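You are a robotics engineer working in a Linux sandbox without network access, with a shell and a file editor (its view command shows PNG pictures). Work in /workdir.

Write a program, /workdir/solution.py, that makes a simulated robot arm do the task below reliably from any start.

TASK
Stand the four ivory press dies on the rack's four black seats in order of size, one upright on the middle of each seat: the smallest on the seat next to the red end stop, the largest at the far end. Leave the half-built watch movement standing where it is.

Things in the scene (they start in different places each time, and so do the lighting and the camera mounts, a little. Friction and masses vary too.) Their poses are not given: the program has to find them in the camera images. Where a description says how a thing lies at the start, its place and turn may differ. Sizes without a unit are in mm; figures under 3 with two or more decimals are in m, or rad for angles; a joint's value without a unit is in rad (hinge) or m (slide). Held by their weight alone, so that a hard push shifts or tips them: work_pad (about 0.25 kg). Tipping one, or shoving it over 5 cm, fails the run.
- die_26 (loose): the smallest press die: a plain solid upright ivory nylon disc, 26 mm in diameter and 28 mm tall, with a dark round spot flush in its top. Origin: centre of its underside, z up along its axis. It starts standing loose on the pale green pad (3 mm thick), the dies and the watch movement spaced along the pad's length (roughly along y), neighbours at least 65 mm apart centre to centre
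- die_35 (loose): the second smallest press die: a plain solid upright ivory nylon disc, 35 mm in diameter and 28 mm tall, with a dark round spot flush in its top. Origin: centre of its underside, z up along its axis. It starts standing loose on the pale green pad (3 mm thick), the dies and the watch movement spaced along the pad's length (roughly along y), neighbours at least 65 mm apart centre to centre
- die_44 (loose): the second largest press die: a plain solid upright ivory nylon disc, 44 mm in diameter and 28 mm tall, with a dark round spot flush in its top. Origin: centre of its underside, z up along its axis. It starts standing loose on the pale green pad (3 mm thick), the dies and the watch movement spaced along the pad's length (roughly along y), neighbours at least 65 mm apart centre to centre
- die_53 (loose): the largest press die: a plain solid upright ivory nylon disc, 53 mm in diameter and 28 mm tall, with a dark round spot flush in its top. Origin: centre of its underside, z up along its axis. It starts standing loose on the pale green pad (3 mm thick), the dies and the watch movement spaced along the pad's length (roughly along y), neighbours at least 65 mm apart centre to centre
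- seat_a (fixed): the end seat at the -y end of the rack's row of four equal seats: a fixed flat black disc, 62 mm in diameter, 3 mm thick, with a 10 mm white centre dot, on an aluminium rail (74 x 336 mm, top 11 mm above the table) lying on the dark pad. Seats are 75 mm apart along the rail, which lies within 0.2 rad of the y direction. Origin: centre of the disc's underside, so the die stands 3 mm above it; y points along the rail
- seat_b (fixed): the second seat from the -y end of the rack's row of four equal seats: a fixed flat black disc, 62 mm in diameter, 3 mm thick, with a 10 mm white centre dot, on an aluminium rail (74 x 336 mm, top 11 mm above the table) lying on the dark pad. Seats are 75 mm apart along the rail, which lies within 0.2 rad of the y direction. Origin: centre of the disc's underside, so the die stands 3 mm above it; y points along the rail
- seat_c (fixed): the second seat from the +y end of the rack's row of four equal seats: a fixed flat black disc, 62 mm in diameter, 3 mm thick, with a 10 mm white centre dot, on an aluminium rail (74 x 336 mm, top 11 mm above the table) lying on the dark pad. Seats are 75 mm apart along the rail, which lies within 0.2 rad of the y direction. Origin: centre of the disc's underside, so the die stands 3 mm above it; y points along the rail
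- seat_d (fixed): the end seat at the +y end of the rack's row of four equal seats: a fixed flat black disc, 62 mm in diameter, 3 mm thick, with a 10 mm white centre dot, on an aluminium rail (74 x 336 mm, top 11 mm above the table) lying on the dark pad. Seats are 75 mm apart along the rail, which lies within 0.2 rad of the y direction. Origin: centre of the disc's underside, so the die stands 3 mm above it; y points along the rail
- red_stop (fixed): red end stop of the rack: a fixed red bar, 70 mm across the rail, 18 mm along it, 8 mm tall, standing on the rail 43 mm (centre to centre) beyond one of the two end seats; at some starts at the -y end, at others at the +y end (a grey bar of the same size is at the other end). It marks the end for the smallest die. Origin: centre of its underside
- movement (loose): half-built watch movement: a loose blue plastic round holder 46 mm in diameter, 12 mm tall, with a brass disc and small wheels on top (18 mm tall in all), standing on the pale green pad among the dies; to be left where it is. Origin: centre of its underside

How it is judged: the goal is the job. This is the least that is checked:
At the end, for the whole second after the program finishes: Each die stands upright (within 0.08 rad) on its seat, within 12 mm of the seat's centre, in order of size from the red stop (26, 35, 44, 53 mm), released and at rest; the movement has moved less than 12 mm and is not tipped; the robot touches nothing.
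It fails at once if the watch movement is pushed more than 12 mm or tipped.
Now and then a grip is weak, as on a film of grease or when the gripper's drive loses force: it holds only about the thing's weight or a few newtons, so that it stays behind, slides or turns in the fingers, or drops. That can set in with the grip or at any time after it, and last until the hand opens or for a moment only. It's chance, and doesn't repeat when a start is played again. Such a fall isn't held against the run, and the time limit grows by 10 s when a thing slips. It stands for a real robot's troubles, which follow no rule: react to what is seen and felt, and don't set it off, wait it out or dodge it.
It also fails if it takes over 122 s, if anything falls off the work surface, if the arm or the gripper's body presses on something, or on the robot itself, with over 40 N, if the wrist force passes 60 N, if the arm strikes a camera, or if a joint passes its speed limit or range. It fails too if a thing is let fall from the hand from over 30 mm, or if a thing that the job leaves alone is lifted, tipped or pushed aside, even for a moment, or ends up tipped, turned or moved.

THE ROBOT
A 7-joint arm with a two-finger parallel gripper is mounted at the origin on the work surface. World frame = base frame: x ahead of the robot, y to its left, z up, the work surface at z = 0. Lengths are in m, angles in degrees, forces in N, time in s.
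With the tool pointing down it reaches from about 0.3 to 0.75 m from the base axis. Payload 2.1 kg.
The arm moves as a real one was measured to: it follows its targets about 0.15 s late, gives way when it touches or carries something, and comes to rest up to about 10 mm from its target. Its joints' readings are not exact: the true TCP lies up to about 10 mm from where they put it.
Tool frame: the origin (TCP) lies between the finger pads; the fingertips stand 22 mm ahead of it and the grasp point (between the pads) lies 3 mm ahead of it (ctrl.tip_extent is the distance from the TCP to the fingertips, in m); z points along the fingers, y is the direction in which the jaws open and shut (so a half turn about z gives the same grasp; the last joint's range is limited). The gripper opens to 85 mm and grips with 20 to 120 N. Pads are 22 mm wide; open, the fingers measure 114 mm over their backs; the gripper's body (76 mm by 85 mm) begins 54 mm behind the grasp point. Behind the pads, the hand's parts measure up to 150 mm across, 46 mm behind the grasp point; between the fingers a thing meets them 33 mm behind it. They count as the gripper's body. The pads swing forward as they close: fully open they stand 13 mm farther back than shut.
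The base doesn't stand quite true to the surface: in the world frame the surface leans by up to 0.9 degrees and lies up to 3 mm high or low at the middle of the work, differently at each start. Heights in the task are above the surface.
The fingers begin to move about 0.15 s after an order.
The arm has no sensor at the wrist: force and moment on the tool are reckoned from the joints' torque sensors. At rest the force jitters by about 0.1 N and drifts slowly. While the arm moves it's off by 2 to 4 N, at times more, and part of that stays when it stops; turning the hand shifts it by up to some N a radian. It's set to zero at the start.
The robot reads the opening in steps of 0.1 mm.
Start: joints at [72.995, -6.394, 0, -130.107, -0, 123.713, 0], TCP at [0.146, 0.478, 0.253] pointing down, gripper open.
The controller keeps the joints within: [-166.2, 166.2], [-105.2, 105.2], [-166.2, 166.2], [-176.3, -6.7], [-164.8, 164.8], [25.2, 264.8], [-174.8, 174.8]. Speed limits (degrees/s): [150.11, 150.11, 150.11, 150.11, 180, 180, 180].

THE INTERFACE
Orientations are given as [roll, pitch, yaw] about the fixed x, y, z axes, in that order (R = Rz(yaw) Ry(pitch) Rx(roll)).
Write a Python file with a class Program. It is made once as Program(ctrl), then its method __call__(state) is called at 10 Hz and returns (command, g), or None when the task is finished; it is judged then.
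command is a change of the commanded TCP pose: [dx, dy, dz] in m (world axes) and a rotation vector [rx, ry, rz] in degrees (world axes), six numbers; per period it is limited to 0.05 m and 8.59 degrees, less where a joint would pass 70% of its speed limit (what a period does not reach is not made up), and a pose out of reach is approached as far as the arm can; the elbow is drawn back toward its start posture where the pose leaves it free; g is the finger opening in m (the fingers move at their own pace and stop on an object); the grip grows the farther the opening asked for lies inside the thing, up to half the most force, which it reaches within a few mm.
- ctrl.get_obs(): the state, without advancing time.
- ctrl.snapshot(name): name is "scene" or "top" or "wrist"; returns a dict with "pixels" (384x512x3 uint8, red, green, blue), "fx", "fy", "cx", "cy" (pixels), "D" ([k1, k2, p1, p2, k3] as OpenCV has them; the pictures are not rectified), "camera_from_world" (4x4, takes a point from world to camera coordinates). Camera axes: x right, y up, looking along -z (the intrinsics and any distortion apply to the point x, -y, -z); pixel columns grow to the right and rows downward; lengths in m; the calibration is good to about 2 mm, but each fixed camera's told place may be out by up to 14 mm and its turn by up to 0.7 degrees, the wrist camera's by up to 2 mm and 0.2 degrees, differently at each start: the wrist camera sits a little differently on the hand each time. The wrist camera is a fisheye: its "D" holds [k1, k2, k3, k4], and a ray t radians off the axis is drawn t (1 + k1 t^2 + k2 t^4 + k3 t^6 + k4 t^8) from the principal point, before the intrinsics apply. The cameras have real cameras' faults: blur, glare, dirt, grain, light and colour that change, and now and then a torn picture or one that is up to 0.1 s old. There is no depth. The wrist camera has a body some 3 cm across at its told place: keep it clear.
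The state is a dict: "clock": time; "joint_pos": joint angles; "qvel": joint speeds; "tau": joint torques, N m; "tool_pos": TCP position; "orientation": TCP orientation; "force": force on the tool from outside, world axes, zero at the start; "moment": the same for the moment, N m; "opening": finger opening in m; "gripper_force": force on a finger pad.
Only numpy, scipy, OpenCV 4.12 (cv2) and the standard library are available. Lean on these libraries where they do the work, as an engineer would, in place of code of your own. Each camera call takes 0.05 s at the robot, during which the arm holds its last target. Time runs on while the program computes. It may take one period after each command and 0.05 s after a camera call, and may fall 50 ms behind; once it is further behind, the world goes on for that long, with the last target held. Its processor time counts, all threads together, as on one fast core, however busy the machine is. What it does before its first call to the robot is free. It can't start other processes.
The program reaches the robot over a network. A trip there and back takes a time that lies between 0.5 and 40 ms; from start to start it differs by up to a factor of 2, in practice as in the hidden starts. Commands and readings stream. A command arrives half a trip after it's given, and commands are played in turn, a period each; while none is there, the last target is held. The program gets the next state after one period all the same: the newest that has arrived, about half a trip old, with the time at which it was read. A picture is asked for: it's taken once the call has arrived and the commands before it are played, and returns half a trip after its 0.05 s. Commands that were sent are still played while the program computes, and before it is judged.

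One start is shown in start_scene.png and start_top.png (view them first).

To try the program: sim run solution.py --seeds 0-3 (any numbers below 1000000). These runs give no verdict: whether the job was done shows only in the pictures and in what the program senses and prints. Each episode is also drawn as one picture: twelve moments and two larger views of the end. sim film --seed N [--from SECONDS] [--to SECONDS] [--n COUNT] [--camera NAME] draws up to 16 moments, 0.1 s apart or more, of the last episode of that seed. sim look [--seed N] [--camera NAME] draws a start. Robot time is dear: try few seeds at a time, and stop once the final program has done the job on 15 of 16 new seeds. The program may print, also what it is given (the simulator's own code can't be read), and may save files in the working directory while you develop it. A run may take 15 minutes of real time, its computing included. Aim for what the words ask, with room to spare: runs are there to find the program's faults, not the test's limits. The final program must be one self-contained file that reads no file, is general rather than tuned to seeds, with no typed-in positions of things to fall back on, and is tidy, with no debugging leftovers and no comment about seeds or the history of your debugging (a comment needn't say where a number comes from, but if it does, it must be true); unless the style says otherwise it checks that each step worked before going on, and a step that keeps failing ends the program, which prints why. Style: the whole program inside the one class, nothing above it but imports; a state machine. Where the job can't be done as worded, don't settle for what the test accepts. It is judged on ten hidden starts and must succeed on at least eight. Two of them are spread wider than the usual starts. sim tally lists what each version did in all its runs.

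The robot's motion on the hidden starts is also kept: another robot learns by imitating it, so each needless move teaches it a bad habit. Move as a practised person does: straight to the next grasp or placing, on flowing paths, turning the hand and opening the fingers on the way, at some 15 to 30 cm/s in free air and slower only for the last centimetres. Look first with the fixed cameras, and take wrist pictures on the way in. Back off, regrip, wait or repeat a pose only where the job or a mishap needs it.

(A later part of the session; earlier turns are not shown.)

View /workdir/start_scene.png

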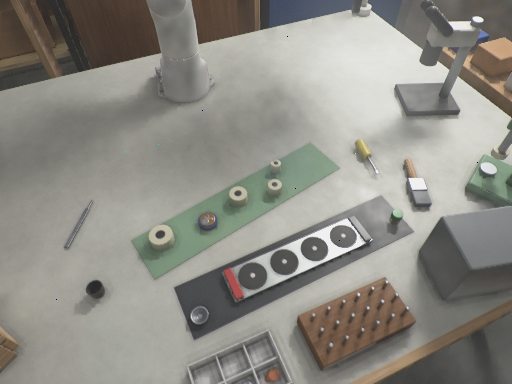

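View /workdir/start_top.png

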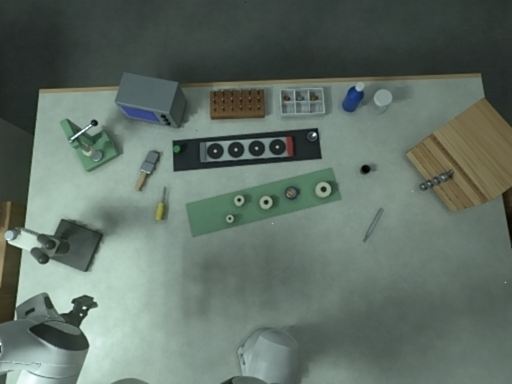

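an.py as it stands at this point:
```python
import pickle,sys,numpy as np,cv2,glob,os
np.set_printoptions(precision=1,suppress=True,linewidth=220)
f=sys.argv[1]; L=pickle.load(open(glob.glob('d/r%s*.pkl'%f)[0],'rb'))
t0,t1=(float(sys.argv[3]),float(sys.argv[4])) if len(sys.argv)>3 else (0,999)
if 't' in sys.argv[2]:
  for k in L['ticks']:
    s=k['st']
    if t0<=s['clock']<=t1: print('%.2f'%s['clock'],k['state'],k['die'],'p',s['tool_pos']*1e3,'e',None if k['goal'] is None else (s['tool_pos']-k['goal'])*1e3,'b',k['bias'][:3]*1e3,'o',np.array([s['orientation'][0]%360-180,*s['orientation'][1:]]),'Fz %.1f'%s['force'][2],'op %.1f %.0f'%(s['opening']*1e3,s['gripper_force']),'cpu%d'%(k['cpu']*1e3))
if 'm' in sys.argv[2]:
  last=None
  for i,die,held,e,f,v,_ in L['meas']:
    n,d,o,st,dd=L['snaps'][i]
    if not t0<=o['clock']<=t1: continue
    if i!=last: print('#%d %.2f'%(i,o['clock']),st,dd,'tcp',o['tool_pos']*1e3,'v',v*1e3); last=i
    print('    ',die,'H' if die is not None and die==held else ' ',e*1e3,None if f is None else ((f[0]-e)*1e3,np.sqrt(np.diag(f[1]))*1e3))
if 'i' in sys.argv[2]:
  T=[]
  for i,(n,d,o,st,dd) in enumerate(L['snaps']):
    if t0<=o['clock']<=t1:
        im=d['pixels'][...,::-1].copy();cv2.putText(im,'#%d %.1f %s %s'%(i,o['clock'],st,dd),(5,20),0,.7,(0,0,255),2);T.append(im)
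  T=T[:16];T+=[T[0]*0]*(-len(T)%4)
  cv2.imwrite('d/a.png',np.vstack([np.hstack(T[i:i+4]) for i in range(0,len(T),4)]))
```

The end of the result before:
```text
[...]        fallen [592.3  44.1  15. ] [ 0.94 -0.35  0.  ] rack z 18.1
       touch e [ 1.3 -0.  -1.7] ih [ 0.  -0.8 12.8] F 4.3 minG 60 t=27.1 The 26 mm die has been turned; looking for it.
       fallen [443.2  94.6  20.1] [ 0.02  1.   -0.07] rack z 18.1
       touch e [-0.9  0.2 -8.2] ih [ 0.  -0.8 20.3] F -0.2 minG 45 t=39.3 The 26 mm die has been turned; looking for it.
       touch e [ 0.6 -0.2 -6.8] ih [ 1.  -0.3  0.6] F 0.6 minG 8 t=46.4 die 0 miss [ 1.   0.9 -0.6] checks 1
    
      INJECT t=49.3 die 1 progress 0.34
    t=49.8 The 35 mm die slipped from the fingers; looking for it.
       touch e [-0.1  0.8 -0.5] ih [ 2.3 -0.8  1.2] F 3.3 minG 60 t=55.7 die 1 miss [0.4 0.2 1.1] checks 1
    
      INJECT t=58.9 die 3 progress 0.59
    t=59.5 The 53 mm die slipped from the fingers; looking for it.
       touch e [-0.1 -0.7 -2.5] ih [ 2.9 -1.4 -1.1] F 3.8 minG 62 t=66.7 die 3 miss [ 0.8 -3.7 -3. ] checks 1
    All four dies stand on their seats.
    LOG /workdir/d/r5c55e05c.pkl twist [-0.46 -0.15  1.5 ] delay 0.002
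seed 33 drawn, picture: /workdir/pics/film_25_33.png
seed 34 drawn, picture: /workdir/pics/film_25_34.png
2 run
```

```bash
cd /workdir; python3 - <<'E'
import pickle,glob,numpy as np
np.set_printoptions(precision=1,suppress=True,linewidth=200)
L=pickle.load(open(glob.glob('d/r5d17*')[0],'rb'))
for k in L['ticks']:
    s=k['st']
    if np.linalg.norm(s['force'])>8: print('%.1f'%s['clock'],k['state'],k['die'],s['force'],(s['tool_pos']-k['goal'])*1e3,s['orientation'],s['opening']*1e3)
E
sim film --seed 33 --from 17 --to 43 --n 16 --camera scene
```

```text
6.5 search 1 [-6.   1.  20.2] [ -2.9 -14.5 -62.9] [179.3  -0.5  72.7] 19.008
60.5 search 3 [-1.8  0.4  9.3] [ -2.1 -13.6 -64.6] [179.5  -0.5  74.7] 37.044000000000004
64.9 release 3 [-2.8 -3.1 12.7] [-1.4 -0.1  1.1] [-179.8    0.1   75.1] 50.004
picture: /workdir/pics/part_2_33.png
```

View /workdir/pics/part_2_33.png

```bash
cd /workdir; python3 an.py 5d17 t 5.6 7.0; cat solution.py
```

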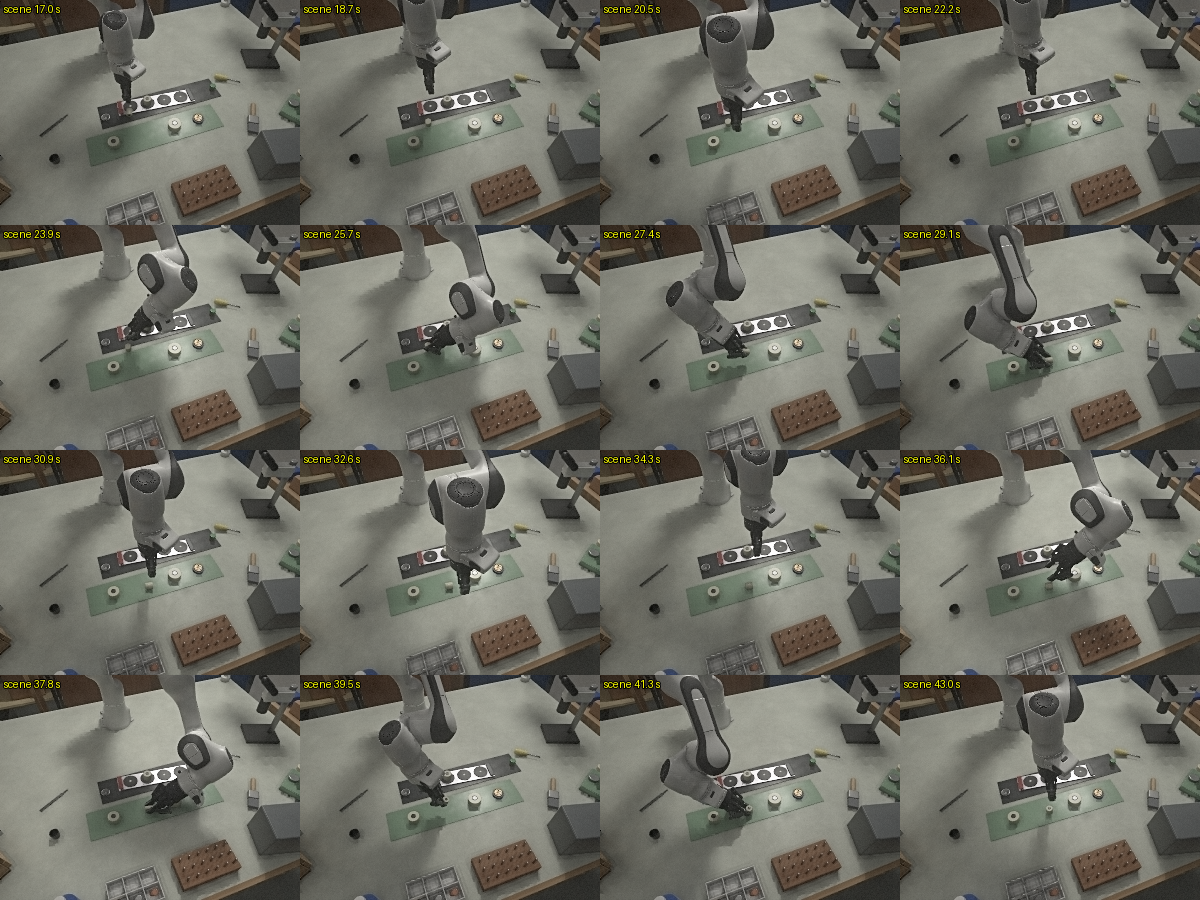

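```text
5.72 carry 1 p [483.6   2.6  92.9] e [ 33.2 -14.4  47.1] b [ 2.2 -0.6 -2.6] o [ 0.1  0.9 72.8] Fz -0.3 op 31.8 60 cpu58
5.83 carry 1 p [470.9   7.1  92.2] e [20.5 -9.9 46.4] b [ 1.6 -0.7 -2.7] o [-0.2  0.6 72.8] Fz 0.5 op 31.8 60 cpu1
5.92 carry 1 p [459.8  11.3  88.6] e [ 9.4 -5.7 42.8] b [ 1.2 -0.8 -2.5] o [-0.3  0.4 72.9] Fz -0.9 op 31.8 60 cpu5
6.10 carry 1 p [447.9  18.   77.2] e [-2.4 -0.2 31.3] b [ 0.6 -0.6 -2.2] o [-0.5  0.2 73.1] Fz -1.9 op 35.5 0 cpu61
6.20 carry 1 p [447.   19.4  73.3] e [-3.3  1.3 27.4] b [-0.2 -0.  -1.9] o [-0.7 -0.  72.9] Fz -0.9 op 35.5 0 cpu1
6.30 carry 1 p [446.9  20.2  67.9] e [-3.4  2.  22. ] b [-0.8  0.5 -1.2] o [-0.6 -0.2 72.7] Fz 1.6 op 32.0 0 cpu1
6.40 search 1 p [449.3  21.8  67.5] e [ -4.4 -14.3 -62.5] b [-0.8  1.4  0.8] o [-0.7 -0.4 72.7] Fz 0.4 op 19.3 0 cpu2
6.50 search 1 p [450.9  21.6  67.1] e [ -2.9 -14.5 -62.9] b [-0.8  1.4  0.8] o [-0.7 -0.5 72.7] Fz 20.2 op 19.0 11 cpu1
6.60 search 1 p [451.6  21.1  67.1] e [ -2.1 -15.  -62.9] b [-0.4  2.2  4.4] o [-0.7 -0.6 72.7] Fz 6.3 op 22.6 3 cpu1
6.70 search 1 p [451.8  19.3  66.2] e [ -2.  -16.8 -63.8] b [-0.2  2.3  5.8] o [-0.6 -0.5 72.5] Fz 0.8 op 37.3 1 cpu1
6.80 search 1 p [449.3  18.3  65.1] e [ -4.4 -17.8 -64.9] b [-0.4  2.2  5.5] o [-0.2 -0.2 72.6] Fz -0.7 op 52.2 0 cpu1
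6.90 search 1 p [447.2  18.3  67.6] e [ -6.5 -17.8 -62.4] b [-0.7  2.2  4.5] o [ 0.5  0.1 73. ] Fz -3.9 op 60.9 0 cpu1
7.00 search 1 p [448.4  19.5  80.9] e [ -5.4 -16.6 -49.1] b [-0.8  2.3  3. ] o [ 0.9  0.3 73.3] Fz -4.1 op 61.0 0 cpu1
import itertools

import cv2
import numpy as np
from scipy import linalg, ndimage, optimize, special
from scipy.spatial.transform import Rotation


class Program:
    """Stands four press dies on the rack's seats in order of size.

    survey -> (reach -> grip -> carry -> release) for each die -> withdraw.
    A die that slips, or is not seen where it should be, leads to search. If it
    has fallen over, inspect finds how it lies, and the same four states turn it
    toward upright, a quarter turn at most, onto a free place of the pad.

    A fixed camera starts a map of the things. Wrist pictures taken on the way
    refine it (Kalman filter), and the running path bends to the newest estimate.
    Dies and seats are both numbered from the smallest die, at the red stop.
    """

    # The things (m).
    DIAMETERS = (0.026, 0.035, 0.044, 0.053)
    DIE_HEIGHT = 0.028
    SPOT = 0.42  # a die's spot over its diameter, as measured in wrist pictures
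    RIM_INSET = 0.0006  # how far inside the wall its top ends, likewise
    PAD_TOP = 0.003
    SEAT_TOP = 0.014
    SEAT_RADIUS = 0.031
    DOT_RADIUS = 0.005
    SEAT_OFFSETS = np.array([-1.5, -0.5, 0.5, 1.5]) * 0.075
    STOP_OFFSET = 0.1555
    RAIL_SIZE = np.array([0.074, 0.336])
    MOVEMENT_RADIUS = 0.023
    MOVEMENT_HEIGHT = 0.018

    # The map: six points (four dies, then these two), the rack's angle, and the
    # errors of the hand's told orientation and of a wrist picture's time.
    MOVEMENT, RACK = 4, 5
    POINTS, ANGLE, TWIST, DELAY, SIZE = slice(0, 18), 18, slice(19, 22), 22, 23

    # The arm: its links (modified Denavit-Hartenberg a, d, alpha), and a model of
    # how it trails its target, fitted to recorded motion (N, m, rad, s).
    LINKS = ((0, 0.333, 0), (0, 0, -90), (0, 0.316, 90), (0.0825, 0, 90),
             (-0.0825, 0.384, -90), (0, 0, 90), (0.088, 0, 90))
    FLANGE_TO_TCP = 0.151
    WRIST_TO_TCP = 0.258
    JOINT_STIFFNESS = np.diag([40, 30, 50, 25, 35, 25, 10])
    FLANGE_STIFFNESS = np.diag([790, 790, 790, 7, 7, 7])
    JOINT_FRICTION = np.array([1.55, 1.4, 1.1, 1.15, 0.85, 0.5, 0.3])
    JOINT_LAG = np.array([-0.02, 0.03, -0.02, 0.03, 0.02, 0.08, 0.01])  # beyond LAG
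    JOINT_STEP = np.radians(9.5)  # most turn of a joint asked for in a period
    LAG = 0.155
    PERIOD = 0.1

    # The motion (m, s, N).
    UP = np.array([0.0, 0.0, 1.0])
    SPEED = 0.25
    END_SPEED = 0.03
    ACCELERATION = 0.6
    TIP_HEIGHT = 0.008  # fingertips above the underside of a gripped die
    OPEN_MARGIN = 0.026
    SQUEEZE = 0.016
    LEAN_OFFSET = np.radians(4)  # keeps the camera higher when the hand leans its way
    TOUCH_FORCE = 3.0
    TOLERANCE = 0.007
    MAX_TRIES = 7

    def __init__(self, ctrl):
        cv2.setNumThreads(1)
        self.ctrl = ctrl
        self.obs = ctrl.get_obs()
        self.ref, self.ref_rot = self.pose(self.obs)  # where the hand should be
        self.cmd, self.cmd_rot = self.pose(self.obs)  # the controller's target
        self.previous = self.pose(self.obs)
        self.aims = [(self.obs["clock"] - 1, self.ref, self.ref_rot)]
        self.bias, self.lead = np.zeros(6), np.zeros(6)
        self.in_hand = np.zeros(3)  # the held die's top in the hand's frame
        self.pace = 0.0
        self.finger = self.obs["opening"]
        self.touching = self.holding = False
        self.picture = self.last_eye = self.die = self.unchecked = None
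        self.fallen = False  # whether the present grasp is to turn a fallen die
        self.seen = set()
        self.tries = [0] * 4
        self.enter(self.survey)

    def __call__(self, state):
        self.obs = state
        self.ticks += 1
        self.estimate_bias()
        if self.picture is not None:
            self.read_picture()
        self.state()
        if self.state is None:
            return None
        return self.command(), self.finger

    # ---------------------------------------------------------------- states

    def enter(self, state):
        self.state, self.ticks = state, 0

    def finish(self, message):
        print(message)
        self.enter(None)

    def name(self, die):
        return f"the {self.DIAMETERS[die] * 1000:.0f} mm die"

    def survey(self):
        """Find everything with a fixed camera and choose the order of the dies."""
        for camera in ("top", "scene"):
            if self.start_map(self.ctrl.snapshot(camera)):
                wrist = self.ctrl.snapshot("wrist")
                position, rotation = self.pose(self.ctrl.get_obs())
                hand = np.eye(4)
                hand[:3, :3], hand[:3, 3] = rotation.as_matrix(), position
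                self.camera_from_hand = wrist["camera_from_world"] @ hand
                self.todo = self.best_order()
                return self.next_die()
        if self.ticks >= self.MAX_TRIES:
            self.finish("Stopped: the fixed cameras do not show the rack and all four dies.")

    def next_die(self):
        if not self.todo:
            self.plan_to(self.ref + 0.07 * self.UP)
            return self.enter(self.withdraw)
        self.die, self.fallen = self.todo[0], False
        self.seen.discard(self.die)
        rows = slice(3 * self.die, 3 * self.die + 3)
        self.P[rows, rows] += np.diag([0.004, 0.004, 0.002]) ** 2
        rotation = self.upright_hand(self.grasp_point())
        self.plan(self.grasp_point, rotation, self.cruise(0.035), 0.030, (0.17, 0.09, 0.05))
        self.enter(self.reach)

    def reach(self):
        """Go to the die, setting the fingers and taking pictures on the way."""
        if not self.check_placed():
            return
        if self.progress > 0.25 or self.travelled > 0.06:
            self.finger = self.DIAMETERS[self.die] + self.OPEN_MARGIN
        if self.remaining < 0.035 and self.die not in self.seen and not self.pictures:
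            self.waited += 1
            if self.waited > 3:
                return self.lose(self.die, "is not where it was expected")
            return self.take_picture()
        error = self.obs["tool_pos"] - self.goal()
        if self.pressed() > 2.5 * self.TOUCH_FORCE and self.progress == 1:
            if error[2] > 0.008:
                return self.lose(self.die, "could not be reached")
            self.ref = self.obs["tool_pos"] + 0.004 * self.UP
            return self.close()
        if self.advance():
            self.waited += 1
            if np.linalg.norm(error[:2]) < 0.004 or self.waited > 8:
                self.close()

    def close(self):
        self.finger = self.DIAMETERS[self.die] - self.SQUEEZE
        self.enter(self.grip)

    def grip(self):
        """Close until the fingers press on something of the die's size."""
        force = self.obs["gripper_force"]
        error = self.obs["opening"] - self.DIAMETERS[self.die]
        self.touching = force > 1
        if -0.006 < error < 0.003 and force > (15 if self.ticks < 7 else 5):
            self.holding, self.touching = True, False
            if self.fallen:
                self.plan_turned_place()
            else:
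                self.plan_seating()
            self.enter(self.carry)
            self.advance()
        elif error < -0.008 or self.ticks > 12:
            self.lose(self.die, "was not gripped firmly")

    def carry(self):
        """Take the die over its place and lower it until it is borne."""
        if self.obs["opening"] < self.DIAMETERS[self.die] - 0.008:
            self.things[self.die, :2] = self.obs["tool_pos"][:2]
            return self.lose(self.die, "slipped from the fingers")
        height = self.obs["tool_pos"][2] - self.goal()[2]
        self.touching = self.progress == 1 and height < 0.003
        if self.pressed() > self.TOUCH_FORCE * (1 if height < 0.006 else 2) and self.progress == 1:
            self.let_go()
        elif self.steps:
            self.advance()
        elif self.ref[2] > self.goal()[2] - 0.012:
            self.ref = self.ref - 0.7 * self.END_SPEED * self.PERIOD * self.UP
        else:
            self.let_go()

    def pressed(self):
        """The upward force on the hand beyond that of the last second."""
        self.loads.append(self.obs["force"][2])
        return self.loads[-1] - np.median(self.loads[-9:])

    def let_go(self):
        position, rotation = self.pose(self.obs)
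        self.relocate(self.die, position + rotation.apply(self.in_hand))
        self.ref = np.r_[self.ref[:2], position[2]]
        self.finger = self.DIAMETERS[self.die] + self.OPEN_MARGIN
        self.enter(self.release)

    def release(self):
        if self.obs["opening"] > self.DIAMETERS[self.die]:
            self.holding = self.touching = False
            if self.fallen:
                return self.lose(self.die, "has been turned")
            self.unchecked, self.checks = self.todo.pop(0), 0
            self.seen.discard(self.unchecked)
            self.next_die()
            self.advance()
        elif self.ticks > 20:
            self.finish("Stopped: the fingers do not open.")

    def check_placed(self):
        """See, as the hand rises, that the die just released stands on its seat."""
        die = self.unchecked
        if die is None or self.travelled < 0.03:
            return True
        if die in self.seen:
            self.unchecked = None
            if not self.seated(die):
                self.lose(die, "is off the middle of its seat")
        elif self.checks < 3:
            self.checks += 1
            self.take_picture()
        else:
            self.unchecked = None
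            self.lose(die, "is not seen on its seat")
        return self.state in (self.reach, self.withdraw)

    def withdraw(self):
        if self.check_placed() and self.advance() and self.unchecked is None:
            self.finish("All four dies stand on their seats.")

    def lose(self, die, why):
        """Rise to where the wrist camera overlooks the die's last known place."""
        self.die, self.holding, self.touching = die, False, False
        self.tries[die] += 1
        if self.tries[die] >= self.MAX_TRIES:
            return self.finish(f"Stopped after {self.MAX_TRIES} tries: {self.name(die)} {why}.")
        print(f"{self.name(die).capitalize()} {why}; looking for it.")
        self.finger = self.DIAMETERS[die] + self.OPEN_MARGIN
        middle = (self.things[self.RACK] + self.homes.mean(axis=0)) / 2
        self.views = [self.view(self.things[die], 0.015, 0, 0.13), self.view(self.things[die], 0.08, 0, 0.24),
                      self.view(middle, 0.15, 0, 0.32)]
        self.plan_to(self.views.pop(0))
        self.enter(self.search)

    def at_view(self):
        """Go on toward a viewpoint; true once the hand has come to rest there."""
        self.waited += self.advance()
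        return self.waited >= 3

    def search(self):
        """Find the lost die, from higher up if need be."""
        if not self.at_view():
            return
        picture = self.still_picture()
        blob = self.find_ivory(picture)
        if any(self.find_upright(picture, at) for at in (self.things[self.die], blob) if at is not None):
            self.resume()
        elif blob is not None:
            self.things[self.die], self.stills = blob, []
            self.views = [self.view(blob, ahead, aside, 0.16)
                          for ahead, aside in ((0.08, 0.11), (-0.07, 0), (0.08, -0.11))]
            self.plan_to(self.views.pop(0))
            self.enter(self.inspect)
        elif self.views:
            self.plan_to(self.views.pop(0))
        else:
            self.finish(f"Stopped: {self.name(self.die)} is nowhere to be seen.")

    def resume(self):
        self.todo = [die for die in dict.fromkeys([self.die, *self.todo, *range(4)]) if not self.seated(die)]
        self.next_die()

    def inspect(self):
        """See from three sides how the fallen die lies."""
        if not self.at_view():
            return
        self.stills.append(self.still_picture())
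        if self.views:
            return self.plan_to(self.views.pop(0))
        centre, axis = self.fit_fallen(self.stills)
        tilt = np.arccos(axis[2])
        if tilt < np.radians(15):
            self.relocate(self.die, centre + axis * self.DIE_HEIGHT / 2)
            self.resume()
        elif self.plan_turning_grasp(centre, tilt, np.arctan2(axis[1], axis[0])):
            self.enter(self.reach)
        else:
            self.finish(f"Stopped: {self.name(self.die)} has fallen over where the hand cannot turn it.")

    # -------------------------------------------------------------- planning

    def best_order(self):
        """The order of dies with the least travel of the empty hand."""
        def travel(order):
            starts = [self.ref] + [self.seat(die) for die in order]
            return sum(np.linalg.norm(self.things[die] - at) for die, at in zip(order, starts))
        return list(min(itertools.permutations(range(4)), key=travel))

    def tip(self, opening):
        """How far the fingertips stand ahead of the TCP."""
        return self.ctrl.tip_extent - 0.013 * (max(opening, 0) / 0.085) ** 2.5

    def cruise(self, clearance):
        """The TCP height at which the fingertips clear seated dies by this much."""
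        return self.things[self.RACK, 2] + self.DIE_HEIGHT + clearance + self.tip(self.DIAMETERS[self.die])

    def grasp_point(self):
        height = self.TIP_HEIGHT + self.tip(self.DIAMETERS[self.die]) - self.DIE_HEIGHT
        return self.things[self.die] + height * self.UP

    def place_point(self):
< truncated lines 334-735 >
...0.7 * best)
        row, column = ndimage.center_of_mass(labels == labels[pixel[::-1]])
        return self.as_seen(picture, origin + step * np.array([column, row, 0]), -1)

    def fit_fallen(self, pictures):
        """The centre and the axis (toward the spot) of the die whose outline fits the pictures."""
        step, guess, radius = 0.001, self.things[self.die], self.DIAMETERS[self.die] / 2
        views = []
        for picture in pictures:
            seen = self.as_seen(picture, guess)
            ivory, brightness, valid, origin = self.ivory_around(picture, seen, 0.06, step)
            shift = seen - guess
            views.append(((2 * ivory - 1) * valid, brightness, self.eye(picture) - shift, origin - shift))
        circle = np.c_[self.spokes(20), np.zeros(20)]
        ends = np.vstack([radius * circle + side * self.DIE_HEIGHT / 2 * self.UP for side in (-1, 1)])

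        def pose(p):
            return guess + 0.01 * p[:3], Rotation.from_euler("yz", p[3:] / 2)

        def misfit(p):
            centre, rotation = pose(p)
            points = centre + rotation.apply(ends)
            total = 5 * 255 * ((points[:, 2].min() - self.surface(centre)) / step) ** 2
            for evidence, _, eye, origin in views:
                outline = cv2.convexHull((16 * self.shadow(points, eye, origin, step)).astype(np.int32))
                mask = cv2.fillConvexPoly(np.zeros(evidence.shape, np.uint8), outline, 255, cv2.LINE_AA, 4)
                total -= np.vdot(evidence, mask)
            return total

        starts = [np.zeros(5)] + [np.array([0, 0, 0, np.pi, k * np.pi / 2]) for k in range(4)]
        fits = [optimize.minimize(misfit, start, method="Nelder-Mead",
                                  options={"initial_simplex": start + 0.6 * np.eye(6, 5), "maxfev": 220})
                for start in starts]
        centre, rotation = pose(min(fits, key=lambda fit: fit.fun).x)
        axis, spotted = rotation.apply(self.UP), 0.0
        for _, brightness, eye, origin in views:
            # The face turned to the camera is the top if its middle is darker than the rest.
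            facing = axis @ (eye - centre) / np.linalg.norm(eye - centre)
            face = centre + np.sign(facing) * axis * self.DIE_HEIGHT / 2
            middle, around = (ndimage.map_coordinates(
                brightness, self.shadow(face + rotation.apply(part * radius * circle), eye, origin, step).T[::-1],
                order=1, mode="nearest") for part in (0.2, 0.7))
            contrast = 1 - np.percentile(middle, 25) / (np.median(around) + 1)
            spotted += facing ** 3 * (min(contrast, 0.3) - 0.12)
        return centre, axis if spotted > 0 else -axis

    # ---------------------------------------------------------------- vision

    @staticmethod
    def eye(picture):
        return np.linalg.inv(picture["camera_from_world"])[:3, 3]

    @staticmethod
    def shadow(points, eye, origin, step):
        """The pixels at which points appear in a picture rectified on the plane through origin."""
        rays = points - eye
        return (eye + rays * (origin[2] - eye[2]) / rays[:, 2:] - origin)[:, :2] / step

    def rectify(self, picture, origin, step, size, blockers=()):
        """The picture laid on the level plane through origin, and where nothing hides that."""
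        T = np.diag([1, -1, -1]) @ picture["camera_from_world"][:3]
        H = np.column_stack([T[:, 0] * step, T[:, 1] * step, T @ np.r_[origin, 1]])
        K = np.array([[picture["fx"], 0, picture["cx"]], [0, picture["fy"], picture["cy"]], [0, 0, 1]])
        lens = cv2.fisheye if len(picture["D"]) == 4 else cv2
        u, v = lens.initUndistortRectifyMap(K, picture["D"], np.linalg.inv(H), np.eye(3), size, cv2.CV_32FC1)
        image = cv2.remap(picture["pixels"], u, v, cv2.INTER_LINEAR, borderMode=cv2.BORDER_REPLICATE)
        rows, columns = picture["pixels"].shape[:2]
        valid = ((u > 1) & (u < columns - 2) & (v > 1) & (v < rows - 2)).astype(np.float32)
        eye = self.eye(picture)
        for corners in blockers:
            if corners[:, 2].max() < eye[2] - 0.005:
                outline = cv2.convexHull(self.shadow(corners, eye, origin, step).round().astype(np.int32))
                cv2.fillConvexPoly(valid, outline, 0)
        return image.astype(np.float32), valid

    @staticmethod
    def match(image, valid, step, radii, levels):
        """Correlation, over the valid pixels, with concentric rings of the given levels."""
        n = int(radii[-1] / step)
        r = np.hypot(*np.mgrid[-n:n + 1, -n:n + 1]) * step
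        disc = (r <= radii[-1]).astype(np.float32)
        rings = sum(rise * special.ndtr((r - edge) / step) for edge, rise in zip(radii, np.diff(levels)))
        rings = ((rings - rings[disc > 0].mean()) * disc).astype(np.float32)
        image = (image - image.mean()) * valid

        def total(values, kernel):
            return cv2.filter2D(values, -1, kernel, borderType=cv2.BORDER_CONSTANT)

        count = np.maximum(total(valid, disc), 1)
        sum_i, sum_r = total(image, disc), total(valid, rings)
        var_i = np.maximum(total(image ** 2, disc) - sum_i ** 2 / count, 0) + 9 * count
        var_r = np.maximum(total(valid, rings ** 2) - sum_r ** 2 / count, 0.03 * count)
        score = (total(image, rings) - sum_i * sum_r / count) / np.sqrt(var_i * var_r)
        return score * (count > 0.3 * disc.sum())

    def match_on_dark(self, image, valid, step, die):
        radius = self.DIAMETERS[die] / 2
        return self.match(image[..., 0], valid, step, (self.SPOT * radius, radius, radius + 0.006), (0, 1, 0.3))

    def match_spot(self, image, valid, step, die):
        radius = self.DIAMETERS[die] / 2
        return self.match(image[..., 0], valid, step, (self.SPOT * radius, 0.85 * radius), (0, 1))

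    def match_die(self, image, valid, step, die):
        """A die's top against something darker, or else its spot alone."""
        return np.maximum(self.match_on_dark(image, valid, step, die), 0.9 * self.match_spot(image, valid, step, die))

    def match_seat(self, image, valid, step):
        radii = self.DOT_RADIUS, self.SEAT_RADIUS, self.SEAT_RADIUS + 0.006
        return self.match(image[..., 1], valid, step, radii, (1, 0, 0.7))

    def overview(self, picture, height):
        """The arm's working area, white-balanced on the table."""
        origin, step = np.array([0.25, -0.46, height]), 0.002
        image, valid = self.rectify(picture, origin, step, (280, 460))
        image *= 150 / np.median(image[::4, ::4], axis=(0, 1)).clip(1)
        return image, valid, origin, step

    def find_rack(self, picture):
        """The rack's centre, its angle and the sign of y away from its red stop, or None."""
        image, valid, origin, step = self.overview(picture, self.SEAT_TOP)
        seats = self.match_seat(image, valid, step)
        fits = []
        for angle in np.radians(np.arange(-35, 36)):
            along = np.array([-np.sin(angle), np.cos(angle)]) / step
            row = sum(np.roll(seats, np.round(-offset * along).astype(int), (1, 0))
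                      for offset in self.SEAT_OFFSETS)
            _, score, _, pixel = cv2.minMaxLoc(row / 4)
            fits.append((score, angle, pixel, along))
        score, angle, pixel, along = max(fits, key=lambda fit: fit[0])
        redness = image[..., 0] - image[..., 1]
        near, far = (cv2.getRectSubPix(redness, (15, 3), tuple(pixel + end * self.STOP_OFFSET * along)).mean()
                     for end in (-1, 1))
        if score < 0.6 or abs(near - far) < 12:
            return None
        return origin + step * np.r_[pixel, 0], angle, np.sign(near - far)

    def find_loose(self, picture):
        """The tops of the four dies and of the movement, or None."""
        image, valid, origin, step = self.overview(picture, self.PAD_TOP + self.DIE_HEIGHT)
        red, green, blue = cv2.split(cv2.GaussianBlur(image, (0, 0), 1.5))
        greenness = (green - np.maximum(red, blue)) / (green + 20)
        on_pad = cv2.blur((greenness > 0.06).astype(np.float32), (45, 45)) > 0.25
        scores = np.array([self.match_on_dark(image, valid, step, die) * on_pad for die in range(4)])
        best = scores.max(axis=0)
        peaks = np.argwhere((best == ndimage.maximum_filter(best, 21)) & (best > 0.5))
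        table = ndimage.maximum_filter(scores, (1, 3, 3))[:, peaks[:, 0], peaks[:, 1]]
        dies, chosen = optimize.linear_sum_assignment(table, maximize=True)
        if len(dies) < 4 or table[dies, chosen].min() < 0.7:
            return None
        pixels = peaks[chosen, ::-1]
        radii = self.MOVEMENT_RADIUS, self.MOVEMENT_RADIUS + 0.01
        movement = self.match(2 * green - red - blue, valid, step, radii, (0, 1)) * on_pad
        for pixel in pixels:
            cv2.circle(movement, pixel.tolist(), int(0.048 / step), 0, -1)
        _, score, _, pixel = cv2.minMaxLoc(movement)
        if score < 0.5:
            return None
        tops = origin + step * np.c_[np.vstack([pixels, pixel]), np.zeros(5)]
        ray = tops[self.MOVEMENT] - self.eye(picture)
        tops[self.MOVEMENT] += ray * (self.MOVEMENT_HEIGHT - self.DIE_HEIGHT) / ray[2]
        return tops

    @staticmethod
    def spokes(count):
        angles = np.linspace(0, 2 * np.pi, count, endpoint=False)
        return np.c_[np.cos(angles), np.sin(angles)]

    def cylinder(self, top, radius):
        """Points around a standing die."""
        rim = top + (radius + 0.002) * np.c_[self.spokes(16), np.zeros(16)]
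        return np.vstack([rim, rim - self.DIE_HEIGHT * self.UP])

    def hand_shapes(self, tcp, rotation, opening):
        """Corners of boxes around the parts of the hand that can hide things."""
        half, tip = opening / 2, self.tip(opening)
        boxes = [((-0.035, 0.035), (-0.045, 0.045), (-0.09, -0.075))]
        for side in (-1, 1):
            boxes += [((-0.012, 0.012), (side * half, side * (half + 0.012)), (tip - 0.045, tip + 0.002)),
                      ((-0.018, 0.018), (side * half, side * (half + 0.032)), (-0.07, tip - 0.044))]
        return [tcp + rotation.apply(list(itertools.product(*box))) for box in boxes]

    def measure(self, picture, expected, die, blockers, window):
        """Centre and covariance of a die's top (a seat's if die is None), or None.

        The rim's place gives the direction from the camera, its size the distance.
        """
        radius = self.SEAT_RADIUS if die is None else self.DIAMETERS[die] / 2
        step, eye = 0.001, self.eye(picture)
        n = int((radius + 0.008 + window) / step)
        origin = expected - n * step * np.array([1, 1, 0])
        image, valid = self.rectify(picture, origin, step, (2 * n + 1, 2 * n + 1), blockers)
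        if valid.mean() < 0.1:
            return None
        score = self.match_seat(image, valid, step) if die is None else self.match_die(image, valid, step, die)
        near = cv2.circle(np.zeros(score.shape, np.uint8), (n, n), int(window / step), 1, -1)
        _, best, _, pixel = cv2.minMaxLoc(score, near)
        if best < 0.55:
            return None
        rim = self.spokes(60)
        if die is None:
            rings = [(self.DOT_RADIUS / step, self.spokes(20)), (radius / step, rim)]
        else:
            # Where only a sliver of the wall shows, its foot would be taken for the rim.
            wall = rim @ (eye - expected)[:2] * self.DIE_HEIGHT / (eye[2] - expected[2] + self.DIE_HEIGHT)
            rings = [(self.SPOT * radius / step, self.spokes(30)),
                     ((radius - self.RIM_INSET) / step, rim[(wall < 0) | (wall > 0.005)])]
        moving = 0.0 if picture["holding"] and die == self.die else np.linalg.norm(picture["velocity"])
        slack = 0.7 + 2.5 * moving
        fit = self.fit_rings(image, valid, pixel, rings, slack)
        depth_error = 0.013
        if fit is None and best > 0.7:
            fit, depth_error = self.fit_rings(image, valid, pixel, rings[:1], slack), 0.06
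        if fit is None:
            return None
        (u, v, scale), covariance = fit
        ray = origin + step * np.array([u, v, 0]) - eye
        spread = np.column_stack([[step, 0, 0], [0, step, 0], -ray / scale]) / scale
        floor = 0.004 ** 2 * (ray @ ray) * np.eye(3) + depth_error ** 2 * np.outer(ray, ray)
        return eye + ray / scale, spread @ covariance @ spread.T + floor

    @staticmethod
    def fit_rings(image, valid, centre, rings, slack):
        """Centre and scale, with their covariance, of concentric edges, or None.

        Each ring is a radius and the directions in which to look for it. Edge
        points should fit to within `slack`. Lengths are in pixels.
        """
        radii = np.concatenate([np.full(len(spokes), radius) for radius, spokes in rings])
        spokes = np.vstack([spokes for _, spokes in rings])
        across = np.linspace(-5, 5, 41)
        grid = (centre + (radii[:, None] + across)[..., None] * spokes[:, None]).astype(np.float32)
        clear = cv2.remap(valid, grid, None, cv2.INTER_NEAREST)[:, 10:-10].min(axis=1) > 0
        # Blur is symmetric in linear light.
        profiles = (cv2.remap(image, grid, None, cv2.INTER_CUBIC).clip(0) / 255) ** 2.2
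        slopes = ndimage.gaussian_filter1d(profiles, 3 * slack, axis=1, order=1, mode="nearest")
        edges = np.abs(slopes).mean(axis=2)
        rows = np.arange(len(radii))
        peaks = (edges == ndimage.maximum_filter1d(edges, 5, axis=1)) & (np.abs(across) < 4.5)
        peaks &= edges > 0.005 * profiles.mean(axis=(1, 2))[:, None] + 1e-4
        # Unknowns: the centre's shift, the change of scale, and how far bright bleeds into dark.
        unknowns = np.zeros(4)
        for width in (2.5, 1.2 * slack):
            expected = spokes @ unknowns[:2] + radii * unknowns[2]
            votes = peaks * edges * np.exp(-0.5 * ((across - expected[:, None]) / width) ** 2)
            peak = votes.argmax(axis=1)
            use = clear & peaks.any(axis=1)
            if use.sum() < 16:
                return None
            weights = np.maximum(edges - 0.6 * edges[rows, peak, None], 0)
            weights *= np.abs(across - across[peak, None]) < 2.5 * slack
            found = weights[use] @ across / weights[use].sum(axis=1)
            falling = -np.sign(slopes[rows, peak].sum(axis=1))
            design = np.vstack([np.c_[spokes, radii, falling][use], [0, 0, 0, 4]])
            fit = optimize.least_squares(lambda p: design @ p - np.r_[found, 0], unknowns, lambda p: design.copy(),
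                                         loss="soft_l1", f_scale=0.4 * slack, x_scale="jac", ftol=1e-2, max_nfev=8)
            unknowns = fit.x
        good = np.abs(fit.fun) < slack
        outer = good[:-1][radii[use] == radii.max()]
        if good.mean() < 0.7 or outer.sum() < max(10, 0.5 * len(outer)):
            return None
        information = design[good].T @ design[good] + 1e-3 * np.eye(4)
        return unknowns[:3] + np.r_[centre, 1], slack ** 2 * np.linalg.inv(information)[:3, :3]
```

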